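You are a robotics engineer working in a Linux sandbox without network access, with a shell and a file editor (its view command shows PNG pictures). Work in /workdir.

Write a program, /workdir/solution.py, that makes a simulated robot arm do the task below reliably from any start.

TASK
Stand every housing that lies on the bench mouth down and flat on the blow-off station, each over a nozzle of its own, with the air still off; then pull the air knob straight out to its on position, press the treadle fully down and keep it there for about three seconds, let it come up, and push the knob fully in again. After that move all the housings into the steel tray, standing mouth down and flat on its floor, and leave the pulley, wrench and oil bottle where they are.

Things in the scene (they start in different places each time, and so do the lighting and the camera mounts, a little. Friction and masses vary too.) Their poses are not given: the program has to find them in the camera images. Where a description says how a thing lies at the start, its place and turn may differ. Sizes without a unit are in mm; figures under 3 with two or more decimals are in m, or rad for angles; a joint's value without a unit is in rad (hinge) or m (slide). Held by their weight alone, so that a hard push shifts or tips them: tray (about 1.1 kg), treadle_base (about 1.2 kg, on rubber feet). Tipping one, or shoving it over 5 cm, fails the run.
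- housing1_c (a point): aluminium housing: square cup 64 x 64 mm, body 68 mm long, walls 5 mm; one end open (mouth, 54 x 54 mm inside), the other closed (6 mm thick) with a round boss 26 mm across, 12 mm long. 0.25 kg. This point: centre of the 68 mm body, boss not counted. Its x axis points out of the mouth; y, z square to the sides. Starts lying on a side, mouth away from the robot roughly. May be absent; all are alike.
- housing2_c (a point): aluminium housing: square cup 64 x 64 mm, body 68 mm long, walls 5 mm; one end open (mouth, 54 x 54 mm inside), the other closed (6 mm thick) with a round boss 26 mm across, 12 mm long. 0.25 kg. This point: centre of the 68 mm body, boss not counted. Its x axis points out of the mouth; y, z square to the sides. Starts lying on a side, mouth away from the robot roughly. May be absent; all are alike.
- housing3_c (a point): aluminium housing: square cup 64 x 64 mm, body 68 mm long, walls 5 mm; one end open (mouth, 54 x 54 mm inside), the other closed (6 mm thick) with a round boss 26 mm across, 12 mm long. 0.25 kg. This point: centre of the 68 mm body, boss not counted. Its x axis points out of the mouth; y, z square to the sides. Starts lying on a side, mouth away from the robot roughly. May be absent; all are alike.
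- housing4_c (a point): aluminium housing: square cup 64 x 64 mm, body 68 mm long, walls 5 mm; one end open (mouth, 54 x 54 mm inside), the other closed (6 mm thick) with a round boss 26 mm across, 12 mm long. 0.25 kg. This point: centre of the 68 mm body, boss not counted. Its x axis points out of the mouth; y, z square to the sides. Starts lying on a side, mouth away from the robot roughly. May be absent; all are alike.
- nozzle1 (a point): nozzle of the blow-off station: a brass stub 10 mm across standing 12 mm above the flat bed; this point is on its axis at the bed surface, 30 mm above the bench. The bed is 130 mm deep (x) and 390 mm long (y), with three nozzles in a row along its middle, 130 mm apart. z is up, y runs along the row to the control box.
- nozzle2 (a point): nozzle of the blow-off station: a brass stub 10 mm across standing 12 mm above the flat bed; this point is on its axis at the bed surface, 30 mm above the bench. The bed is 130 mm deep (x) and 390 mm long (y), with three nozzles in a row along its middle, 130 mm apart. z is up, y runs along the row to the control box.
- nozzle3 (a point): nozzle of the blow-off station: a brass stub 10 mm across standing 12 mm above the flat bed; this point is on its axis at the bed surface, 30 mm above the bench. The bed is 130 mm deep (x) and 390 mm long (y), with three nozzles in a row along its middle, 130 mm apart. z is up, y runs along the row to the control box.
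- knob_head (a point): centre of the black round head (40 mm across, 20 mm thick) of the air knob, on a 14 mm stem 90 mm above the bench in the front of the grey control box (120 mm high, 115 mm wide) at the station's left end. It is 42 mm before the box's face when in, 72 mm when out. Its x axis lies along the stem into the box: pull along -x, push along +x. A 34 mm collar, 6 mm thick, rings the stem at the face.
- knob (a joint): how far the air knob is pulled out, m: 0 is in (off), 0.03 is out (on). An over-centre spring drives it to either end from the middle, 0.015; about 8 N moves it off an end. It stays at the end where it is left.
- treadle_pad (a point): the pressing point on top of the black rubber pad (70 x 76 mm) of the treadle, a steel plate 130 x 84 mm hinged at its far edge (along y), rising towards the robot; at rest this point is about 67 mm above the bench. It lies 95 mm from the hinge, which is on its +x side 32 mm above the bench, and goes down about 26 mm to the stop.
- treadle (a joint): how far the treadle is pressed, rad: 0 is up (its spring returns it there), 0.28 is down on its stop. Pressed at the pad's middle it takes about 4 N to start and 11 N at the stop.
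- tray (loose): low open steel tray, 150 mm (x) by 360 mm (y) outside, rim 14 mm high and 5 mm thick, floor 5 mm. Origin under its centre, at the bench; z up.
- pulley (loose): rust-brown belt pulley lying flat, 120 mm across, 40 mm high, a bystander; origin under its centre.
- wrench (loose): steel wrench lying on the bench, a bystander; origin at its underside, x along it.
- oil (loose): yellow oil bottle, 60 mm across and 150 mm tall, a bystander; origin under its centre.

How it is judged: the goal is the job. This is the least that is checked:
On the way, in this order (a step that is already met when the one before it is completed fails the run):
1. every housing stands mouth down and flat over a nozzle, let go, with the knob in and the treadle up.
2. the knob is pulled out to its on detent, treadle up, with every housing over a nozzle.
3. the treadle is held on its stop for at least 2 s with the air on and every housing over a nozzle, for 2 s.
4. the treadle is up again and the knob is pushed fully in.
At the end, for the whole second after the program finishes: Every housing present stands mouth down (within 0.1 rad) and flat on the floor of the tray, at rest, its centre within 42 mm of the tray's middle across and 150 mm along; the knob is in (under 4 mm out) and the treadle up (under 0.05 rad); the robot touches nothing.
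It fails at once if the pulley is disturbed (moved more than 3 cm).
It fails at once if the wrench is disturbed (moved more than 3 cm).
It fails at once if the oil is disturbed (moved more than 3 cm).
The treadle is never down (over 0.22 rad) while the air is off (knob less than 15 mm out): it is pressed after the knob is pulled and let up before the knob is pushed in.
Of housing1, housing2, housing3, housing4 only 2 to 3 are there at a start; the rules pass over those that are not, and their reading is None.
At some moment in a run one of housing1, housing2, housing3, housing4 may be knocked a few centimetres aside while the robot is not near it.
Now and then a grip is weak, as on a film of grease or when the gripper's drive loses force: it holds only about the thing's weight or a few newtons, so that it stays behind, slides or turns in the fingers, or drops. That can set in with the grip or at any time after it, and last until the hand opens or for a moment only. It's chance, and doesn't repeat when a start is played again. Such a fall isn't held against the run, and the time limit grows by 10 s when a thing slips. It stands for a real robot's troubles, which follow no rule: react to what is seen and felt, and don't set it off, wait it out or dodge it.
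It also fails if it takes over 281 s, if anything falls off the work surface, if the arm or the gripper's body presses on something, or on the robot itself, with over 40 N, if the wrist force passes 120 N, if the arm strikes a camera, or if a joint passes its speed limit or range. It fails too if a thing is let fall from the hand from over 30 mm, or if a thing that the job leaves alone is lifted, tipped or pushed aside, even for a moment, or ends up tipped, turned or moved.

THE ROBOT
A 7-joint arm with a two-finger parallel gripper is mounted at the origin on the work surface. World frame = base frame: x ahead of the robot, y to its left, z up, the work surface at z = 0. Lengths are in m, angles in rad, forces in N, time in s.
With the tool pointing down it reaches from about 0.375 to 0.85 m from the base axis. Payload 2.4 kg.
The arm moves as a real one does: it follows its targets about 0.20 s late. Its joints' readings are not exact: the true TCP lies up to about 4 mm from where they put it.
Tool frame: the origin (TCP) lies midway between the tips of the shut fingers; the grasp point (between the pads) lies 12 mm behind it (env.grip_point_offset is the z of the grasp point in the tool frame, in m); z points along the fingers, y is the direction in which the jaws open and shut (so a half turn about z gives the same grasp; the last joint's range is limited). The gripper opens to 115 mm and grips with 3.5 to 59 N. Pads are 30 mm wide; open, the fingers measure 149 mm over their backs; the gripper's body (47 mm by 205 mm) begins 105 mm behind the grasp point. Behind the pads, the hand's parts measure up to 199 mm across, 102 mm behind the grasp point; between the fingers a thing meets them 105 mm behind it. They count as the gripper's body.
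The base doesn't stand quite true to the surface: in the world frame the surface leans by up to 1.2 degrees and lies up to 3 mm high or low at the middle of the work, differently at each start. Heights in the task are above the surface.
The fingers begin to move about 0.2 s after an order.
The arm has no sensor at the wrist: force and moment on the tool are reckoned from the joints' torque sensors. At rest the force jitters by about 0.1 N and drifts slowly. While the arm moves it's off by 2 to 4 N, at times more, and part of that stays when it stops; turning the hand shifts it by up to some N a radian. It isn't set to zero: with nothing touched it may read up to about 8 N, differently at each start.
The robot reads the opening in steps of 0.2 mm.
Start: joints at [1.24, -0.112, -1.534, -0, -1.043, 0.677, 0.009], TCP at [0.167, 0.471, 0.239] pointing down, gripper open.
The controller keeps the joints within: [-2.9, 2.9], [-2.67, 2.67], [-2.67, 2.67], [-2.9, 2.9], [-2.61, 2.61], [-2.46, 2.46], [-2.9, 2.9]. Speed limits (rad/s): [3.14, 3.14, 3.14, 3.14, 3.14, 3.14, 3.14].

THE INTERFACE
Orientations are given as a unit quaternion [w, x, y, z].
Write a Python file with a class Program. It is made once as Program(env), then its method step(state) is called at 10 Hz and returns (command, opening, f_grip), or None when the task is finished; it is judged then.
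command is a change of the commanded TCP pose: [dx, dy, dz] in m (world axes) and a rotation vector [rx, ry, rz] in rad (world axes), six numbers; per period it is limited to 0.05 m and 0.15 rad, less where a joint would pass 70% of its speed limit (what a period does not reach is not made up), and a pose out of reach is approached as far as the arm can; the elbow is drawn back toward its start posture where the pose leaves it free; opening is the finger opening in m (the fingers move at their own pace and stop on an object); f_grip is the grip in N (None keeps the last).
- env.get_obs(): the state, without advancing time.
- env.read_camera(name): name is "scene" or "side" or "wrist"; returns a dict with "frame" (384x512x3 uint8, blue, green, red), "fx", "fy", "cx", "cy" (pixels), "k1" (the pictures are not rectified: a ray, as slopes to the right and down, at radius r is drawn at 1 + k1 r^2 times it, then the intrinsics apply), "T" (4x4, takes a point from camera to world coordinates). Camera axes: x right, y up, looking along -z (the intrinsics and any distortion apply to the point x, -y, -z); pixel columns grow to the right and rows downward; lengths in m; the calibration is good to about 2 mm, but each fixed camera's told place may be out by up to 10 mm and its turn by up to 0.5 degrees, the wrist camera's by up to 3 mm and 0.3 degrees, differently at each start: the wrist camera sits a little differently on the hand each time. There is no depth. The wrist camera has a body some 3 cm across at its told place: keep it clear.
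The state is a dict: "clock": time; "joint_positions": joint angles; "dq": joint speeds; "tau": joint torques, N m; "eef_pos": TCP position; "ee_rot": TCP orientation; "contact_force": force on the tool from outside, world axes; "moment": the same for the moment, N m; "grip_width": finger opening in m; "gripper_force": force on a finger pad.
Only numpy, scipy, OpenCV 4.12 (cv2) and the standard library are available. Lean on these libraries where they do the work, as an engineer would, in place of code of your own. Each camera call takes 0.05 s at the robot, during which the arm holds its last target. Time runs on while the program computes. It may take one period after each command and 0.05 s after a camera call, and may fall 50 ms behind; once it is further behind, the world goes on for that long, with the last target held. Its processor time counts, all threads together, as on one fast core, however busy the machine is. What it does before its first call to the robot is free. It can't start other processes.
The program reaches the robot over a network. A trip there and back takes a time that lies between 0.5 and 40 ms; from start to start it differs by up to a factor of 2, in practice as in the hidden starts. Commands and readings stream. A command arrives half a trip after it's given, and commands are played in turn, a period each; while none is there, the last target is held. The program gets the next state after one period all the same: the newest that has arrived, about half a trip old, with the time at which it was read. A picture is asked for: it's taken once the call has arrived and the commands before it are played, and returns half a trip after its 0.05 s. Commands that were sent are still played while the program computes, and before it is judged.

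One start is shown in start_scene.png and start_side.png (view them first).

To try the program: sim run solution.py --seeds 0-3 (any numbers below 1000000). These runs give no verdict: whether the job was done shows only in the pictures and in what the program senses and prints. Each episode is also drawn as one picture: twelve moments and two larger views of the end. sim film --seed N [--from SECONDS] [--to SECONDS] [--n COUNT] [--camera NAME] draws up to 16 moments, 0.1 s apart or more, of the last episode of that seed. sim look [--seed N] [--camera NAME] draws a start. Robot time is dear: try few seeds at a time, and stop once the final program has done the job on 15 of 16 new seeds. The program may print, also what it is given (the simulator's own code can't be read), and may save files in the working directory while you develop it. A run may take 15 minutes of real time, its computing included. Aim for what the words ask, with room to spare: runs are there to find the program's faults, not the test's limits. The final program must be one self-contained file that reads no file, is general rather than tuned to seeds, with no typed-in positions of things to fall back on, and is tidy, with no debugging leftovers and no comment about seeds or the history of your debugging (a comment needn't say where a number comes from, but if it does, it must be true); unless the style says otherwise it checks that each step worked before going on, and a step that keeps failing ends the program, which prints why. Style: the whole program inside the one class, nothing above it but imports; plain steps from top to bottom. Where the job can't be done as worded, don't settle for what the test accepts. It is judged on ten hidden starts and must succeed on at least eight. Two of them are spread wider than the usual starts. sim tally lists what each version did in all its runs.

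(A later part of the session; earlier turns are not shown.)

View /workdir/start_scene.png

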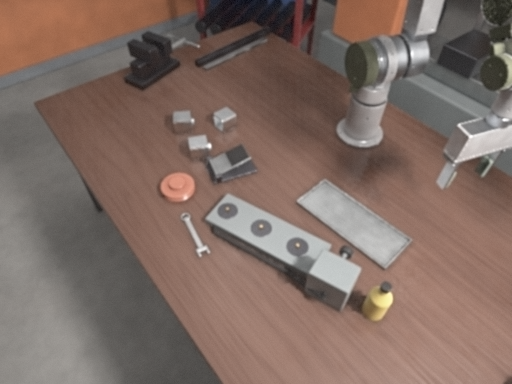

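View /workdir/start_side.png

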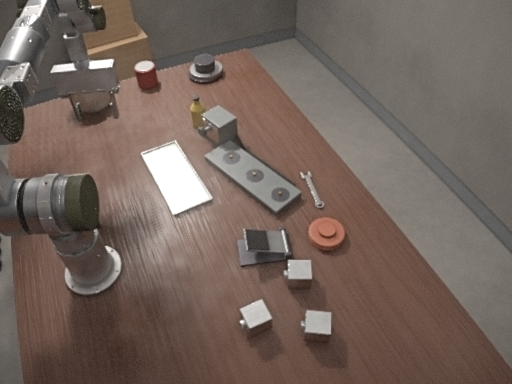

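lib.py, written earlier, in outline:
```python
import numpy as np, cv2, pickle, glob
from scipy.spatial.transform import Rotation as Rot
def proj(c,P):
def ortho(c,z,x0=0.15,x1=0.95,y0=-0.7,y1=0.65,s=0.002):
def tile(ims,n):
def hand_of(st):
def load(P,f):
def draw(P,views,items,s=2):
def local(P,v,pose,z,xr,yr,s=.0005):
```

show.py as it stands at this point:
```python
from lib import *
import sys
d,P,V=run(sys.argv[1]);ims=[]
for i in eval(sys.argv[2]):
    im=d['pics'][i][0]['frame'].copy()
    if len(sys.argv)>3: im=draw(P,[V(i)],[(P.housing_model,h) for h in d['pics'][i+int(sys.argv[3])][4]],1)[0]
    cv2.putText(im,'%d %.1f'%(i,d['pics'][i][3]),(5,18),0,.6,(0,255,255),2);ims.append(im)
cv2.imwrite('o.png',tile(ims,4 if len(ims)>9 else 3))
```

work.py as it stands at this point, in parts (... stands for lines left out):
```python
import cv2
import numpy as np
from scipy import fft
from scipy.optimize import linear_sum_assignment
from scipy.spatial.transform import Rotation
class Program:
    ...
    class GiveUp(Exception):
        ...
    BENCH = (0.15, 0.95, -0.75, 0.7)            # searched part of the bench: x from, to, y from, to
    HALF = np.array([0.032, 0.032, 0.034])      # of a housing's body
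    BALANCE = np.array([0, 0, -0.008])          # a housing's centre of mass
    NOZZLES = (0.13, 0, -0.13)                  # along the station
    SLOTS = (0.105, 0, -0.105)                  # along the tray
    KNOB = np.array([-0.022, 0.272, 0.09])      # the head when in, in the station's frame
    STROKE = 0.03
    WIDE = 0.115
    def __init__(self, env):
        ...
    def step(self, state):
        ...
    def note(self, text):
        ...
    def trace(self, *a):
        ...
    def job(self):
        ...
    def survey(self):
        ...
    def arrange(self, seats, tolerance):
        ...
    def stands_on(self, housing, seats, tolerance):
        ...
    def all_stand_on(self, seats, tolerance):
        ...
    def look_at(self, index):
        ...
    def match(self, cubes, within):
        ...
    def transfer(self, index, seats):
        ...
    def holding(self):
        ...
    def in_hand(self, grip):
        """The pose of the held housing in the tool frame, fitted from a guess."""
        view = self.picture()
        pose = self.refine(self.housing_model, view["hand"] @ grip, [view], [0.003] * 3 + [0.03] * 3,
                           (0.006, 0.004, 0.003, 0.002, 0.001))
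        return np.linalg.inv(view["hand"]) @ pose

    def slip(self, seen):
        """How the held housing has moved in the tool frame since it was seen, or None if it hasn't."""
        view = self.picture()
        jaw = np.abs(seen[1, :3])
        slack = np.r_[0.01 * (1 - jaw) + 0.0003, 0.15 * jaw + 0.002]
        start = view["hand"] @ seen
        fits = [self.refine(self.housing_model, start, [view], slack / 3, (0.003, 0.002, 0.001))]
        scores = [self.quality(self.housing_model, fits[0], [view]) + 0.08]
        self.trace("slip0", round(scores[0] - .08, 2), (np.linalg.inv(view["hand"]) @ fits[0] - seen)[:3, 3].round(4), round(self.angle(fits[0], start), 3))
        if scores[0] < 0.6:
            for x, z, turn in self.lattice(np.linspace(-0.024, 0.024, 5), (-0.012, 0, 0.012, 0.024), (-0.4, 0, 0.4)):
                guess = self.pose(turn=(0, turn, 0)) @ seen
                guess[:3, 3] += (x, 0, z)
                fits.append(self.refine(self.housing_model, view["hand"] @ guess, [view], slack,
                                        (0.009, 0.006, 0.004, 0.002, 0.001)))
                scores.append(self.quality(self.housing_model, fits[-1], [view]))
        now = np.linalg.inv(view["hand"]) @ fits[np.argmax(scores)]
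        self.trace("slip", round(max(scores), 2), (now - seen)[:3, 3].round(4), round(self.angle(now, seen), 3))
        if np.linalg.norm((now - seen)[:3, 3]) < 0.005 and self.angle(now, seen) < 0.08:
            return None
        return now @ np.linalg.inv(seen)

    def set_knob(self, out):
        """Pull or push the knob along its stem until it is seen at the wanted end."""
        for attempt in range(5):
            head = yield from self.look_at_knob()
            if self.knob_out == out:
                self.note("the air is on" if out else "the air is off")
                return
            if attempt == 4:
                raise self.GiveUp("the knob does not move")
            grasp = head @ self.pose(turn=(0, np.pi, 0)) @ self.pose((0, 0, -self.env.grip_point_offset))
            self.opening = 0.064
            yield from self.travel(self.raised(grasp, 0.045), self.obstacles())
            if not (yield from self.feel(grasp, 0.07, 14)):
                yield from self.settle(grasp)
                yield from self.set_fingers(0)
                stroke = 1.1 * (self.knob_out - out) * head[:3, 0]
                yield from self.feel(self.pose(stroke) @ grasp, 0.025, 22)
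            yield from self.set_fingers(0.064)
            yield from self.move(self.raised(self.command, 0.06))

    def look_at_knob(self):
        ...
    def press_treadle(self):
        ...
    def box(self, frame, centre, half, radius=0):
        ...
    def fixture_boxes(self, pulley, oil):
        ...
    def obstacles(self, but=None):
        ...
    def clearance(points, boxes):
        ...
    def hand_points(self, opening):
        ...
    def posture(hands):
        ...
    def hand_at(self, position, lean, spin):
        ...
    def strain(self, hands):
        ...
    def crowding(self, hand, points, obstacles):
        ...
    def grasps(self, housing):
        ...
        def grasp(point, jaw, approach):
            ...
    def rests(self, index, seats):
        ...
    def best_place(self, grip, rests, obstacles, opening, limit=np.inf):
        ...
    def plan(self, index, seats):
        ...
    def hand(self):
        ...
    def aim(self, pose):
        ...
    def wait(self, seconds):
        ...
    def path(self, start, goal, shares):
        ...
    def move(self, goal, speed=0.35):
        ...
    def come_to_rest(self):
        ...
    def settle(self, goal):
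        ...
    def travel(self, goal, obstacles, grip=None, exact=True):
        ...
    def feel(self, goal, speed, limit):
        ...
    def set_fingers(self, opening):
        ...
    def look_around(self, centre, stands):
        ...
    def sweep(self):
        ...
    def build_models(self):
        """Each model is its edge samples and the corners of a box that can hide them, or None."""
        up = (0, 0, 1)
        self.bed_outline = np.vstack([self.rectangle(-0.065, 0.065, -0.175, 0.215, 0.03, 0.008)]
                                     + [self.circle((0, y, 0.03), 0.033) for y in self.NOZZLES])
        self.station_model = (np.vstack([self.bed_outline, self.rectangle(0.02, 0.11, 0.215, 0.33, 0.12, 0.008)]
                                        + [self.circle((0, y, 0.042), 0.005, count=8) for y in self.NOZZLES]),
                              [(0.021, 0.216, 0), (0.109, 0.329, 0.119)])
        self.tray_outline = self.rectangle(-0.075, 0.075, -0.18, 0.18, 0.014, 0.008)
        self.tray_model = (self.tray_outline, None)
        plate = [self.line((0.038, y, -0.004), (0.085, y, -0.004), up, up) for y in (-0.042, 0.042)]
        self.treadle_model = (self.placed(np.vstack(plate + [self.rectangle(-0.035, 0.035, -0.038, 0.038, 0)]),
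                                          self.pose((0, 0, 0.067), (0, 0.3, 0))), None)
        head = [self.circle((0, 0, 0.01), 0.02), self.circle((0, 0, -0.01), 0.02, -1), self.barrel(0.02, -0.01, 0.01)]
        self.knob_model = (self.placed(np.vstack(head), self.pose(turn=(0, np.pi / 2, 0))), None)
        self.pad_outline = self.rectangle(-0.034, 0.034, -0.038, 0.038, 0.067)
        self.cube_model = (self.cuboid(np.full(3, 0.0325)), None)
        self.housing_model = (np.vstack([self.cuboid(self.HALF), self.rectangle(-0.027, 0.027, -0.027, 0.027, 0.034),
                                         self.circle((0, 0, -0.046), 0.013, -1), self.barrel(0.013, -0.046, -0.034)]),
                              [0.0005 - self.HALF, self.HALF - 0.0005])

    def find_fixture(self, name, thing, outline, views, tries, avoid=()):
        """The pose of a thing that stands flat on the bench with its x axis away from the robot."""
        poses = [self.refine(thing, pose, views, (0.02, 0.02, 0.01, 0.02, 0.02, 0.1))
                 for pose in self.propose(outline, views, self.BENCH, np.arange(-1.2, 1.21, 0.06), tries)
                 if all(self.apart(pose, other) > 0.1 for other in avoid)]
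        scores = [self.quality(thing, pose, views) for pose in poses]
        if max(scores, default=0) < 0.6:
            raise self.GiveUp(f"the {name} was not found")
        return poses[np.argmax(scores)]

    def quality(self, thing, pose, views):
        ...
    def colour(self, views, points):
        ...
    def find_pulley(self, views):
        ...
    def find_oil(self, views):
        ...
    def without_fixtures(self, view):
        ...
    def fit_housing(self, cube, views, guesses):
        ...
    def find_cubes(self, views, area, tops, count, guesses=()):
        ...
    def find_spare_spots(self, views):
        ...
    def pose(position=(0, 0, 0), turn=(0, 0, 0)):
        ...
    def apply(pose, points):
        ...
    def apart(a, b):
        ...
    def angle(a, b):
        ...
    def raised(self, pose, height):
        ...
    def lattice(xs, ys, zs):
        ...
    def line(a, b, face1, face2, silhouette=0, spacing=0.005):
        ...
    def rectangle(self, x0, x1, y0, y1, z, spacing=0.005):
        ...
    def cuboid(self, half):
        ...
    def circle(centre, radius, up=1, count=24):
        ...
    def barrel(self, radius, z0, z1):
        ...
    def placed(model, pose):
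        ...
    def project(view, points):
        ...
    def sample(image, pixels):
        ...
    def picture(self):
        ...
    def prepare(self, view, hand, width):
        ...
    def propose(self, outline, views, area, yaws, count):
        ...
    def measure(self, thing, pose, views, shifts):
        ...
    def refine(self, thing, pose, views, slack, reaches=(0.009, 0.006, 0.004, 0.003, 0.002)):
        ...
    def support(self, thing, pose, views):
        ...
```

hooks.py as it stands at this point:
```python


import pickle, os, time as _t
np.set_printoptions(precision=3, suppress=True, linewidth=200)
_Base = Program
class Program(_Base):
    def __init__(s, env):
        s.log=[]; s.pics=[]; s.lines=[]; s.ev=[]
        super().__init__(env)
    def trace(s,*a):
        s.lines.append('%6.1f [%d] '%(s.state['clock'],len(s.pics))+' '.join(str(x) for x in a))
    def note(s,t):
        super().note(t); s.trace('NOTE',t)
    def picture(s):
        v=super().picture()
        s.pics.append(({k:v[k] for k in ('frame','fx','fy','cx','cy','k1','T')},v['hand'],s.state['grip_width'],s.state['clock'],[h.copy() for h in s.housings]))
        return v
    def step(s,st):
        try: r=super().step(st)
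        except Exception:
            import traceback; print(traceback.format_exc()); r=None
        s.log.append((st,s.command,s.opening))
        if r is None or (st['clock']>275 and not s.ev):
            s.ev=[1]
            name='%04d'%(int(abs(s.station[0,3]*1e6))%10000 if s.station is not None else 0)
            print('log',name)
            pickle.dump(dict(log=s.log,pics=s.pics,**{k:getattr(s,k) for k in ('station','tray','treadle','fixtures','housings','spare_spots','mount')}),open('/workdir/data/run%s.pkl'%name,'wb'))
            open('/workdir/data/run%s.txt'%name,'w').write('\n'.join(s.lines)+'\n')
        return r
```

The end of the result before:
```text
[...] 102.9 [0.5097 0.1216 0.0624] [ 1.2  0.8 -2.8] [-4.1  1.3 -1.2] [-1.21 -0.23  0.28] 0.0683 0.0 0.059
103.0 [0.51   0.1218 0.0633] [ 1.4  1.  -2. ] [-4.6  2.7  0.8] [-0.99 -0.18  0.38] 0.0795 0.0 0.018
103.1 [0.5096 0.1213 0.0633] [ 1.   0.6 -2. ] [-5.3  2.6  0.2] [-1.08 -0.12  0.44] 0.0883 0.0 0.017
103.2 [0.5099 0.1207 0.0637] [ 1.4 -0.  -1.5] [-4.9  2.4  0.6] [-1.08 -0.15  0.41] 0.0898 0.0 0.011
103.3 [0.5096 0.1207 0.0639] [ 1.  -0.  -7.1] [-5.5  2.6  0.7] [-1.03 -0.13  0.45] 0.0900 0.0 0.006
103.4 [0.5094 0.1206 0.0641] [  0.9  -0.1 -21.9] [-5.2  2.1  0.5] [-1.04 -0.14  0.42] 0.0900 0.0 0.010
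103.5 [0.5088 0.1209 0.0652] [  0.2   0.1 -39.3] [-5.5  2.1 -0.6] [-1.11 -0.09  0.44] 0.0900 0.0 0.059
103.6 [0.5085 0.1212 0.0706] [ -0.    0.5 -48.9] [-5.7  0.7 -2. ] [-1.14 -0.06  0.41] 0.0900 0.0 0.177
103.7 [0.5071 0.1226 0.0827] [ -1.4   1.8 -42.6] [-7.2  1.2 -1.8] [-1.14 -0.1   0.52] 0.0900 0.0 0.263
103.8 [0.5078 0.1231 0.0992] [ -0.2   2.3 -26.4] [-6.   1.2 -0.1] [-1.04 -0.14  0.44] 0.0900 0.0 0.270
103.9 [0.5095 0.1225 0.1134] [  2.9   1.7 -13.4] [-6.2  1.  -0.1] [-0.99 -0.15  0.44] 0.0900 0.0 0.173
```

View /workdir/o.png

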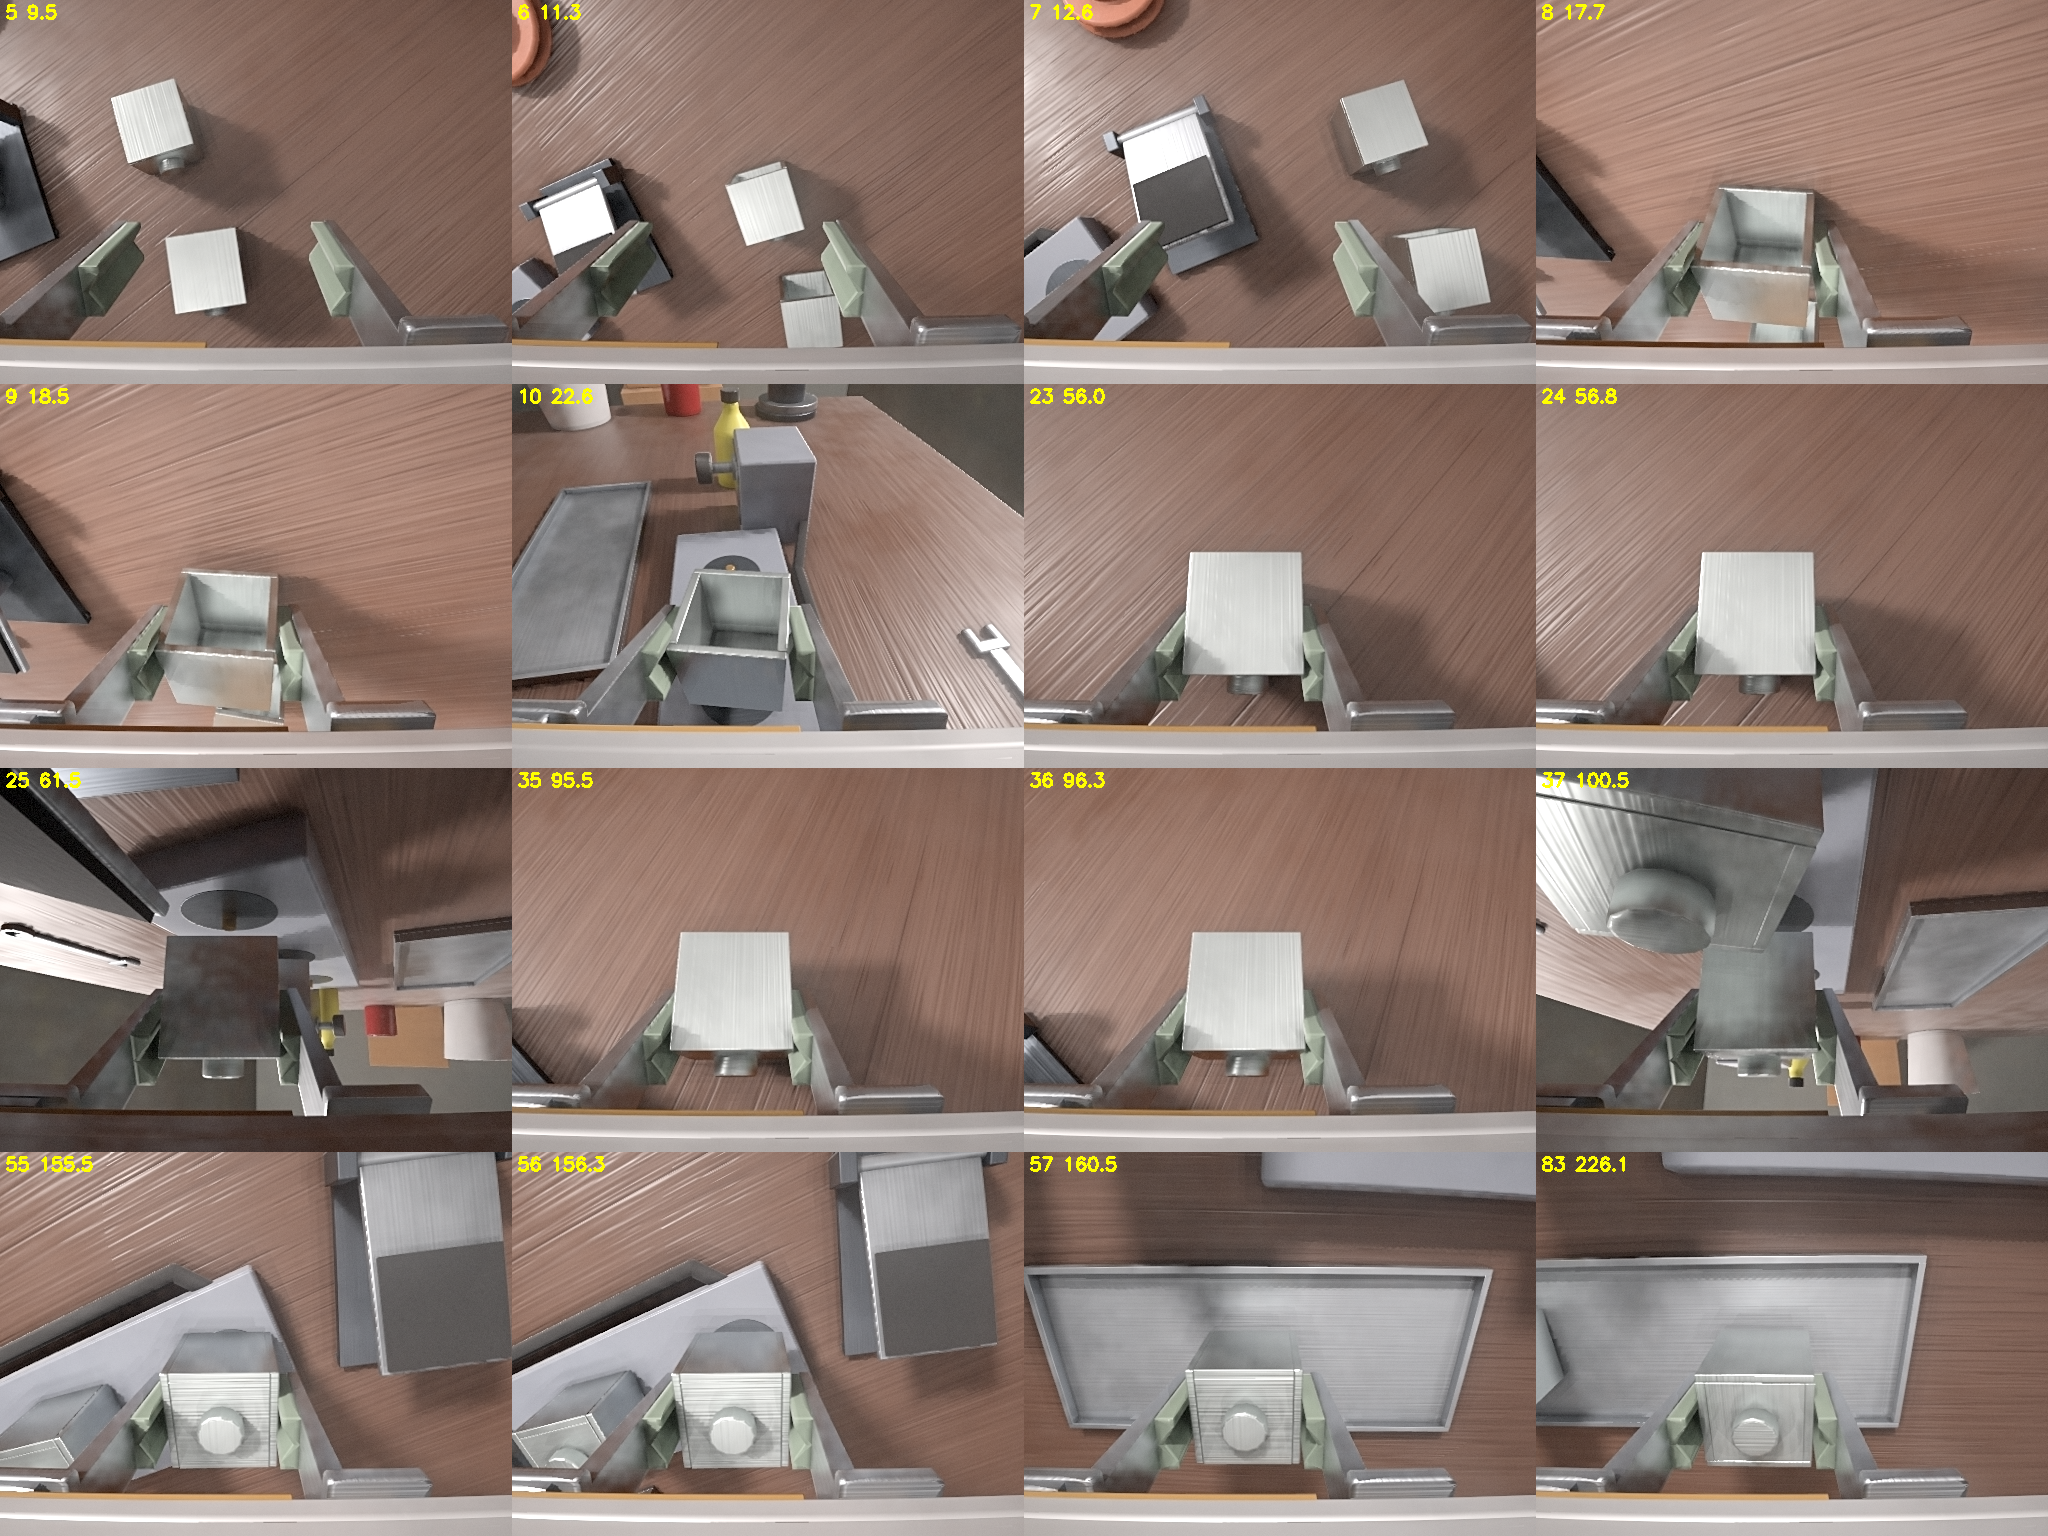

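```bash
cd /workdir; cat > gr.py <<'E'
from lib import *
import sys
for n in sys.argv[1:]:
  d=pickle.load(open('data/run%s.pkl'%n,'rb'));seg=[]
  for st,c,o in d['log']:
    if o==0 and st['grip_width']>.02 and st['gripper_force']>0: seg.append((st['clock'],st['gripper_force'],st['grip_width']))
    elif seg:
        s=np.array(seg);seg=[]
        print(n,'%.1f-%.1f'%(s[0,0],s[-1,0]),'F',s[1:,1].min().round(1) if len(s)>1 else '',s[:,1].max().round(1),'w',s[:,2].min().round(4),s[:,2].max().round(4), s[s[:,1]<30][:,:2].round(1).tolist()[:12])
E
python3 gr.py 5074; python3 show.py 5074 "[11,12,13,52,53,54,58,59,60,67,68,69,76,77,78,38]" 3
```

View /workdir/o.png

```text
5074 17.6-26.0 F 38.5 40.0 w 0.0639 0.0663 []
5074 41.6-46.0 F 39.4 39.5 w 0.0641 0.0642 []
5074 55.9-63.3 F 40.0 40.0 w 0.0639 0.0639 []
5074 76.5-84.9 F 39.8 39.8 w 0.0639 0.0639 []
5074 95.4-102.5 F 39.4 39.6 w 0.0641 0.0641 []
5074 113.7-115.4 F 40.0 40.0 w 0.0396 0.0396 []
5074 140.8-142.5 F 40.0 40.0 w 0.0396 0.0396 []
5074 155.4-164.5 F 39.8 40.0 w 0.0639 0.0639 []
5074 180.7-188.2 F 39.9 40.0 w 0.0639 0.0639 []
5074 203.8-211.6 F 39.9 39.9 w 0.0639 0.0639 []
5074 225.2-227.5 F 39.9 39.9 w 0.0639 0.0639 []
5074 240.7-242.9 F 39.9 39.9 w 0.0639 0.0639 []
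5074 256.7-261.7 F 39.5 39.7 w 0.0641 0.0641 []
5074 272.7-275.0 F 39.8 39.9 w 0.0639 0.0639 []
```

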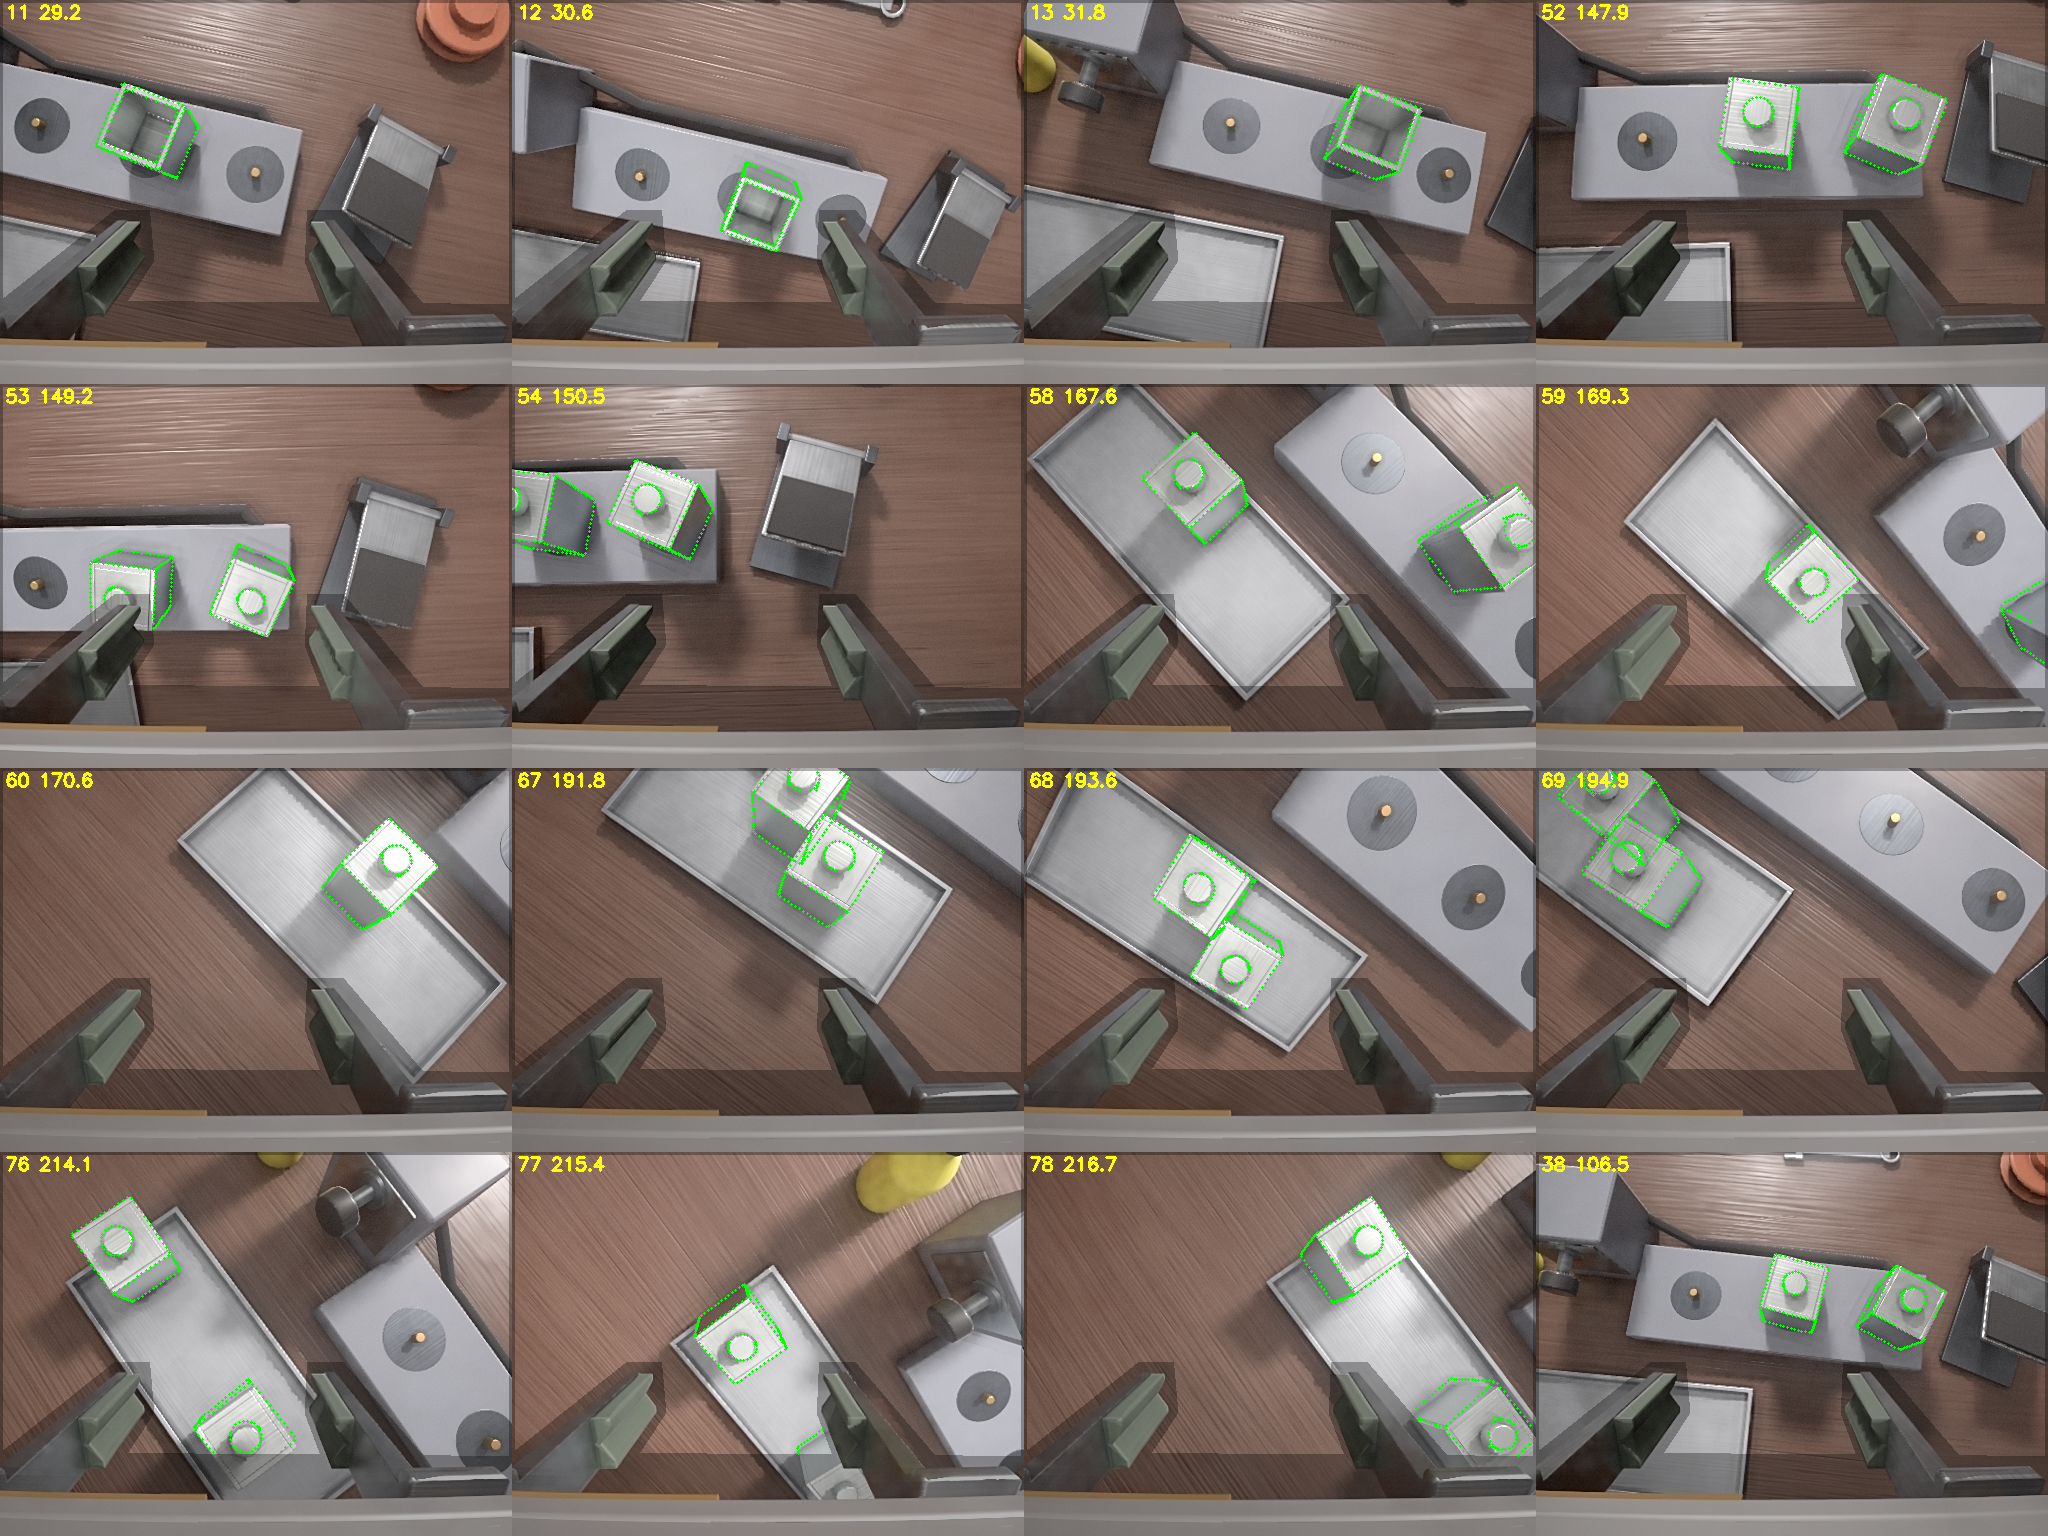

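```bash
cd /workdir; cat > ed.py <<'E'
def sub(a,b,f='work.py'):
    s=open(f).read();assert s.count(a)==1,(s.count(a),a);open(f,'w').write(s.replace(a,b))
def between(a,b,new,f='work.py'):
    s=open(f).read();i=s.index(a);j=s.index(b,i);open(f,'w').write(s[:i]+new+s[j:])
E
python3 - <<'E'
from ed import *
between("        self.housing_model =","    def find_fixture",'''        rim = self.rectangle(-0.027, 0.027, -0.027, 0.027, 0.034, 0.011)      # the walls show on the closed end too
        boss = [self.circle((0, 0, -0.046), 0.013, -1, 48), self.barrel(0.013, -0.046, -0.034)]
        self.housing_model = (np.vstack([self.cuboid(self.HALF), rim, self.placed(rim, self.pose(turn=(np.pi, 0, 0)))] + boss),
                              [0.0005 - self.HALF, self.HALF - 0.0005])

''')
sub("1, 0.003)\n","1, 0.0015)\n")
between("    def slip(self","    def set_knob",'''    def slip(self, seen):
        """How the held housing has moved in the tool frame since it was seen, or None if it hasn't."""
        view = self.picture()
        jaw = np.abs(seen[1, :3])
        slack = np.r_[0.01 * (1 - jaw) + 0.0003, 0.15 * jaw + 0.002]
        fits = [self.refine(self.housing_model, view["hand"] @ seen, [view], slack / 3, (0.003, 0.002, 0.001))]
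        for x, z, turn in self.lattice(np.linspace(-0.024, 0.024, 5), (-0.012, 0.004, 0.02), (-0.4, 0, 0.4)):
            guess = self.pose(turn=(0, turn, 0)) @ seen
            guess[:3, 3] = seen[:3, 3] + (x, 0, z)
            fits.append(self.refine(self.housing_model, view["hand"] @ guess, [view], slack,
                                    (0.01, 0.007, 0.004, 0.002, 0.001)))
        scores = np.array([(self.support(self.housing_model, fit, [view]) - self.B).sum() for fit in fits])
        self.margin = scores[1:].max() - scores[0], scores[0]
        scores[0] += self.M
        now = np.linalg.inv(view["hand"]) @ fits[scores.argmax()]
        self.trace("slip", np.round(self.margin), (now - seen)[:3, 3].round(4), round(self.angle(now, seen), 3))
        if np.linalg.norm((now - seen)[:3, 3]) < 0.005 and self.angle(now, seen) < 0.08:
            return None
        return now @ np.linalg.inv(seen)
    B=.1; M=12

''')
E
cat > t4.py <<'E'
from lib import *
import re,sys,time
rng=np.random.default_rng(0)
for name in sys.argv[1:]:
  d,P,V=run(name);L=open('data/run%s.txt'%name).read().split('\n')
  for B in (0,.1,.2):
    P.B=B;fp=[];det=[];rec=[];rng=np.random.default_rng(0)
    for l in L:
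        m=re.match(r' *[\d.]+ \[(\d+)\] (\w+) (.*)',l)
        if not m: continue
        i=int(m[1])-1
        if m[2]=='plan': c=np.array([float(x) for x in re.findall(r'\[(.*?)\]',m[3])[0].split()])
        if m[2]=='inhand':
            v=V(i);h=min(d['pics'][i][4],key=lambda h:np.linalg.norm(h[:3,3]-c));P.picture=lambda:v
            if name=='5074' and i==8: h=h@P.pose(turn=(np.pi,0,0)) if abs(h[2,1])<.5 else h@P.pose(turn=(0,np.pi,0))
            seen=P.in_hand(np.linalg.inv(v['hand'])@h)
        if m[2]=='slip':
            v=V(i);t=time.time();r=P.slip(seen);t=time.time()-t;fp.append((i,r is not None,*np.round(P.margin).tolist()))
            g=P.pose(turn=(0,rng.uniform(-.3,.3),0))@seen;a=rng.uniform(0,3.14);g[:3,3]=seen[:3,3]-rng.uniform(.007,.022)*np.array([np.cos(a),0,np.sin(a)])
            r=P.slip(g);det.append(round(P.margin[0]));e=g if r is None else r@g;rec.append(bool(np.linalg.norm((e-seen)[:3,3])<.005 and P.angle(e,seen)<.1))
    print(B,round(t,2),fp,'\n  ',det,np.mean(rec))
E
cat > t5.py <<'E'
from lib import *
import re,sys,time
for name in sys.argv[1:]:
  d,P,V=run(name);L=open('data/run%s.txt'%name).read().split('\n')
  P.trace=lambda *a:print('   ',*a,end='')
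  for l in L:
    m=re.match(r' *[\d.]+ \[(\d+)\] hyp \[(.*?)\]',l)
    if m:
        i=int(m[1]);c=np.array(m[2].split(),float)
        if i>=len(d['pics']): continue
        h=min(d['pics'][i][4],key=lambda h:np.linalg.norm(h[:3,3]-c))
        vs=[P.without_fixtures(V(k)) for k in range(0 if i==5 else i-3,i)]
        cube=P.refine(P.cube_model,h,vs,[.02]*3+[.1]*3,(.004,.003,.002))
        r=P.fit_housing(cube,vs,[]);print(i,r[:3,2].round(1),'' if r[:3,2]@h[:3,2]>.8 else 'DIFF')
E
export OMP_NUM_THREADS=1 OPENBLAS_NUM_THREADS=1; python3 t4.py 5074; python3 t5.py 5074
```

```text
0 0.64 [(9, False, 2.0, 32.0), (10, False, 12.0, 33.0), (18, False, 12.0, 57.0), (19, False, 10.0, 59.0), (24, True, 54.0, 36.0), (25, True, 53.0, 38.0), (30, True, 16.0, 35.0), (31, True, 14.0, 40.0), (36, True, 30.0, 58.0), (37, True, 22.0, 38.0), (56, False, 6.0, 66.0), (57, False, 3.0, 60.0), (65, False, 5.0, 59.0), (66, False, 1.0, 59.0), (74, False, 2.0, 66.0), (75, False, 1.0, 59.0), (83, False, 7.0, 51.0), (91, False, 10.0, 47.0), (99, False, 4.0, 62.0), (100, False, 2.0, 61.0), (105, False, 5.0, 57.0)] 
   [24, 31, 34, 1, 41, 89, 14, 60, 70, 43, 27, 26, 59, 47, 18, 62, 49, 44, 37, 21, 23] 0.23809523809523808
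0.1 0.6 [(9, False, 1.0, 28.0), (10, False, 10.0, 29.0), (18, False, 12.0, 50.0), (19, False, 10.0, 52.0), (24, True, 47.0, 32.0), (25, True, 46.0, 34.0), (30, True, 15.0, 31.0), (31, True, 12.0, 35.0), (36, True, 26.0, 50.0), (37, True, 19.0, 30.0), (56, False, 6.0, 55.0), (57, False, 5.0, 48.0), (65, False, 4.0, 48.0), (66, False, 2.0, 48.0), (74, False, 2.0, 56.0), (75, False, 1.0, 48.0), (83, False, 9.0, 41.0), (91, False, 11.0, 37.0), (99, False, 3.0, 52.0), (100, False, 1.0, 51.0), (105, False, 7.0, 45.0)] 
   [21, 28, 32, 1, 45, 79, 13, 53, 64, 36, 27, 24, 52, 43, 18, 60, 41, 40, 38, 24, 24] 0.23809523809523808
0.2 0.45 [(9, False, 1.0, 23.0), (10, False, 7.0, 25.0), (18, False, 12.0, 43.0), (19, False, 10.0, 44.0), (24, True, 40.0, 27.0), (25, True, 38.0, 30.0), (30, True, 13.0, 26.0), (31, False, 11.0, 31.0), (36, True, 22.0, 43.0), (37, True, 16.0, 22.0), (56, False, 5.0, 45.0), (57, False, 7.0, 37.0), (65, False, 5.0, 38.0), (66, False, 3.0, 38.0), (74, False, 1.0, 45.0), (75, False, 1.0, 38.0), (83, False, 11.0, 30.0), (91, True, 13.0, 26.0), (99, False, 3.0, 42.0), (100, False, 1.0, 41.0), (105, False, 9.0, 33.0)] 
   [17, 26, 30, 1, 50, 69, 13, 47, 58, 29, 27, 22, 45, 40, 18, 58, 36, 36, 39, 27, 26] 0.23809523809523808
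    hyp [ 0.299 -0.313  0.038] [10.   8.6  6.2  5.9  4.9  3.6]5 [ 0.8 -0.5  0. ] 
    hyp [ 0.437 -0.36   0.035] [22.6 17.4 15.7 11.4  4.4  0.6]5 [ 0.9 -0.4 -0. ] DIFF
    hyp [ 0.441 -0.359  0.035] [41.4 32.2 25.1 19.3 12.6  0.5]8 [ 0.9 -0.4  0. ] DIFF
    hyp [0.515 0.092 0.078] [45.  25.1 23.1 19.5 10.5  9.2]14 [-0.  0.  1.] 
    hyp [ 0.298 -0.315  0.036] [50.  36.8 20.1  7.4  2.1 -5.2]17 [ 0.9 -0.5  0. ] 
    hyp [ 0.347 -0.391  0.035] [ 47.2  30.7  14.5   9.2   6.7 -10.7]23 [ 0.7 -0.8  0. ] 
    hyp [0.514 0.095 0.078] [36.8 18.5 12.   8.8  7.   6.4]29 [0. 0. 1.] 
    hyp [ 0.413 -0.312  0.033] [55.8 37.5 28.3 19.2 15.2  3.9]35 [ 0.4 -0.9 -0. ] 
    hyp [ 0.505 -0.018  0.066] [56.2 39.8 22.2 21.1 17.8 13.2]55 [-0. -0. -1.] 
    hyp [0.352 0.335 0.043] [34.2 23.8 15.6  8.3  2.4 -0.4]61 [-0.  0. -1.] 
    hyp [0.508 0.111 0.067] [49.3 35.6 19.6 16.4 16.3  9.3]64 [-0. -0. -1.] 
    hyp [0.31  0.272 0.043] [43.  23.8  6.9  3.8  1.1  0.8]70 [-0.  0. -1.] 
    hyp [0.351 0.336 0.044] [30.9 17.1 11.8  2.3  1.2 -2.9]73 [-0.  0. -1.] 
    hyp [0.317 0.479 0.048] [33.8 20.9  4.5  3.7  0.5 -3.6]79 [-0.   0.2 -1. ] 
    hyp [0.31  0.267 0.043] [30.7 16.5 -3.6 -5.9 -6.  -8.6]82 [-0.  0. -1.] 
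    hyp [0.31  0.269 0.043] [31.1 15.9 -4.3 -6.8 -7.2 -8.9]87 [-0.  0. -1.] 
    hyp [0.31  0.269 0.043] [29.2 16.  -4.6 -7.2 -8.4 -9.6]90 [-0.  0. -1.] 
    hyp [0.309 0.266 0.044] [25.1  6.5  1.6 -4.1 -5.6 -6.5]95 [-0.  -0.1 -1. ] 
    hyp [0.316 0.479 0.048] [33.1 22.  11.   6.   5.8  3.1]98 [-0.   0.2 -1. ] 
    hyp [0.309 0.266 0.043] [26.1 11.3  1.6 -3.9 -5.6 -6.4]104 [-0.  -0.1 -1. ]
```

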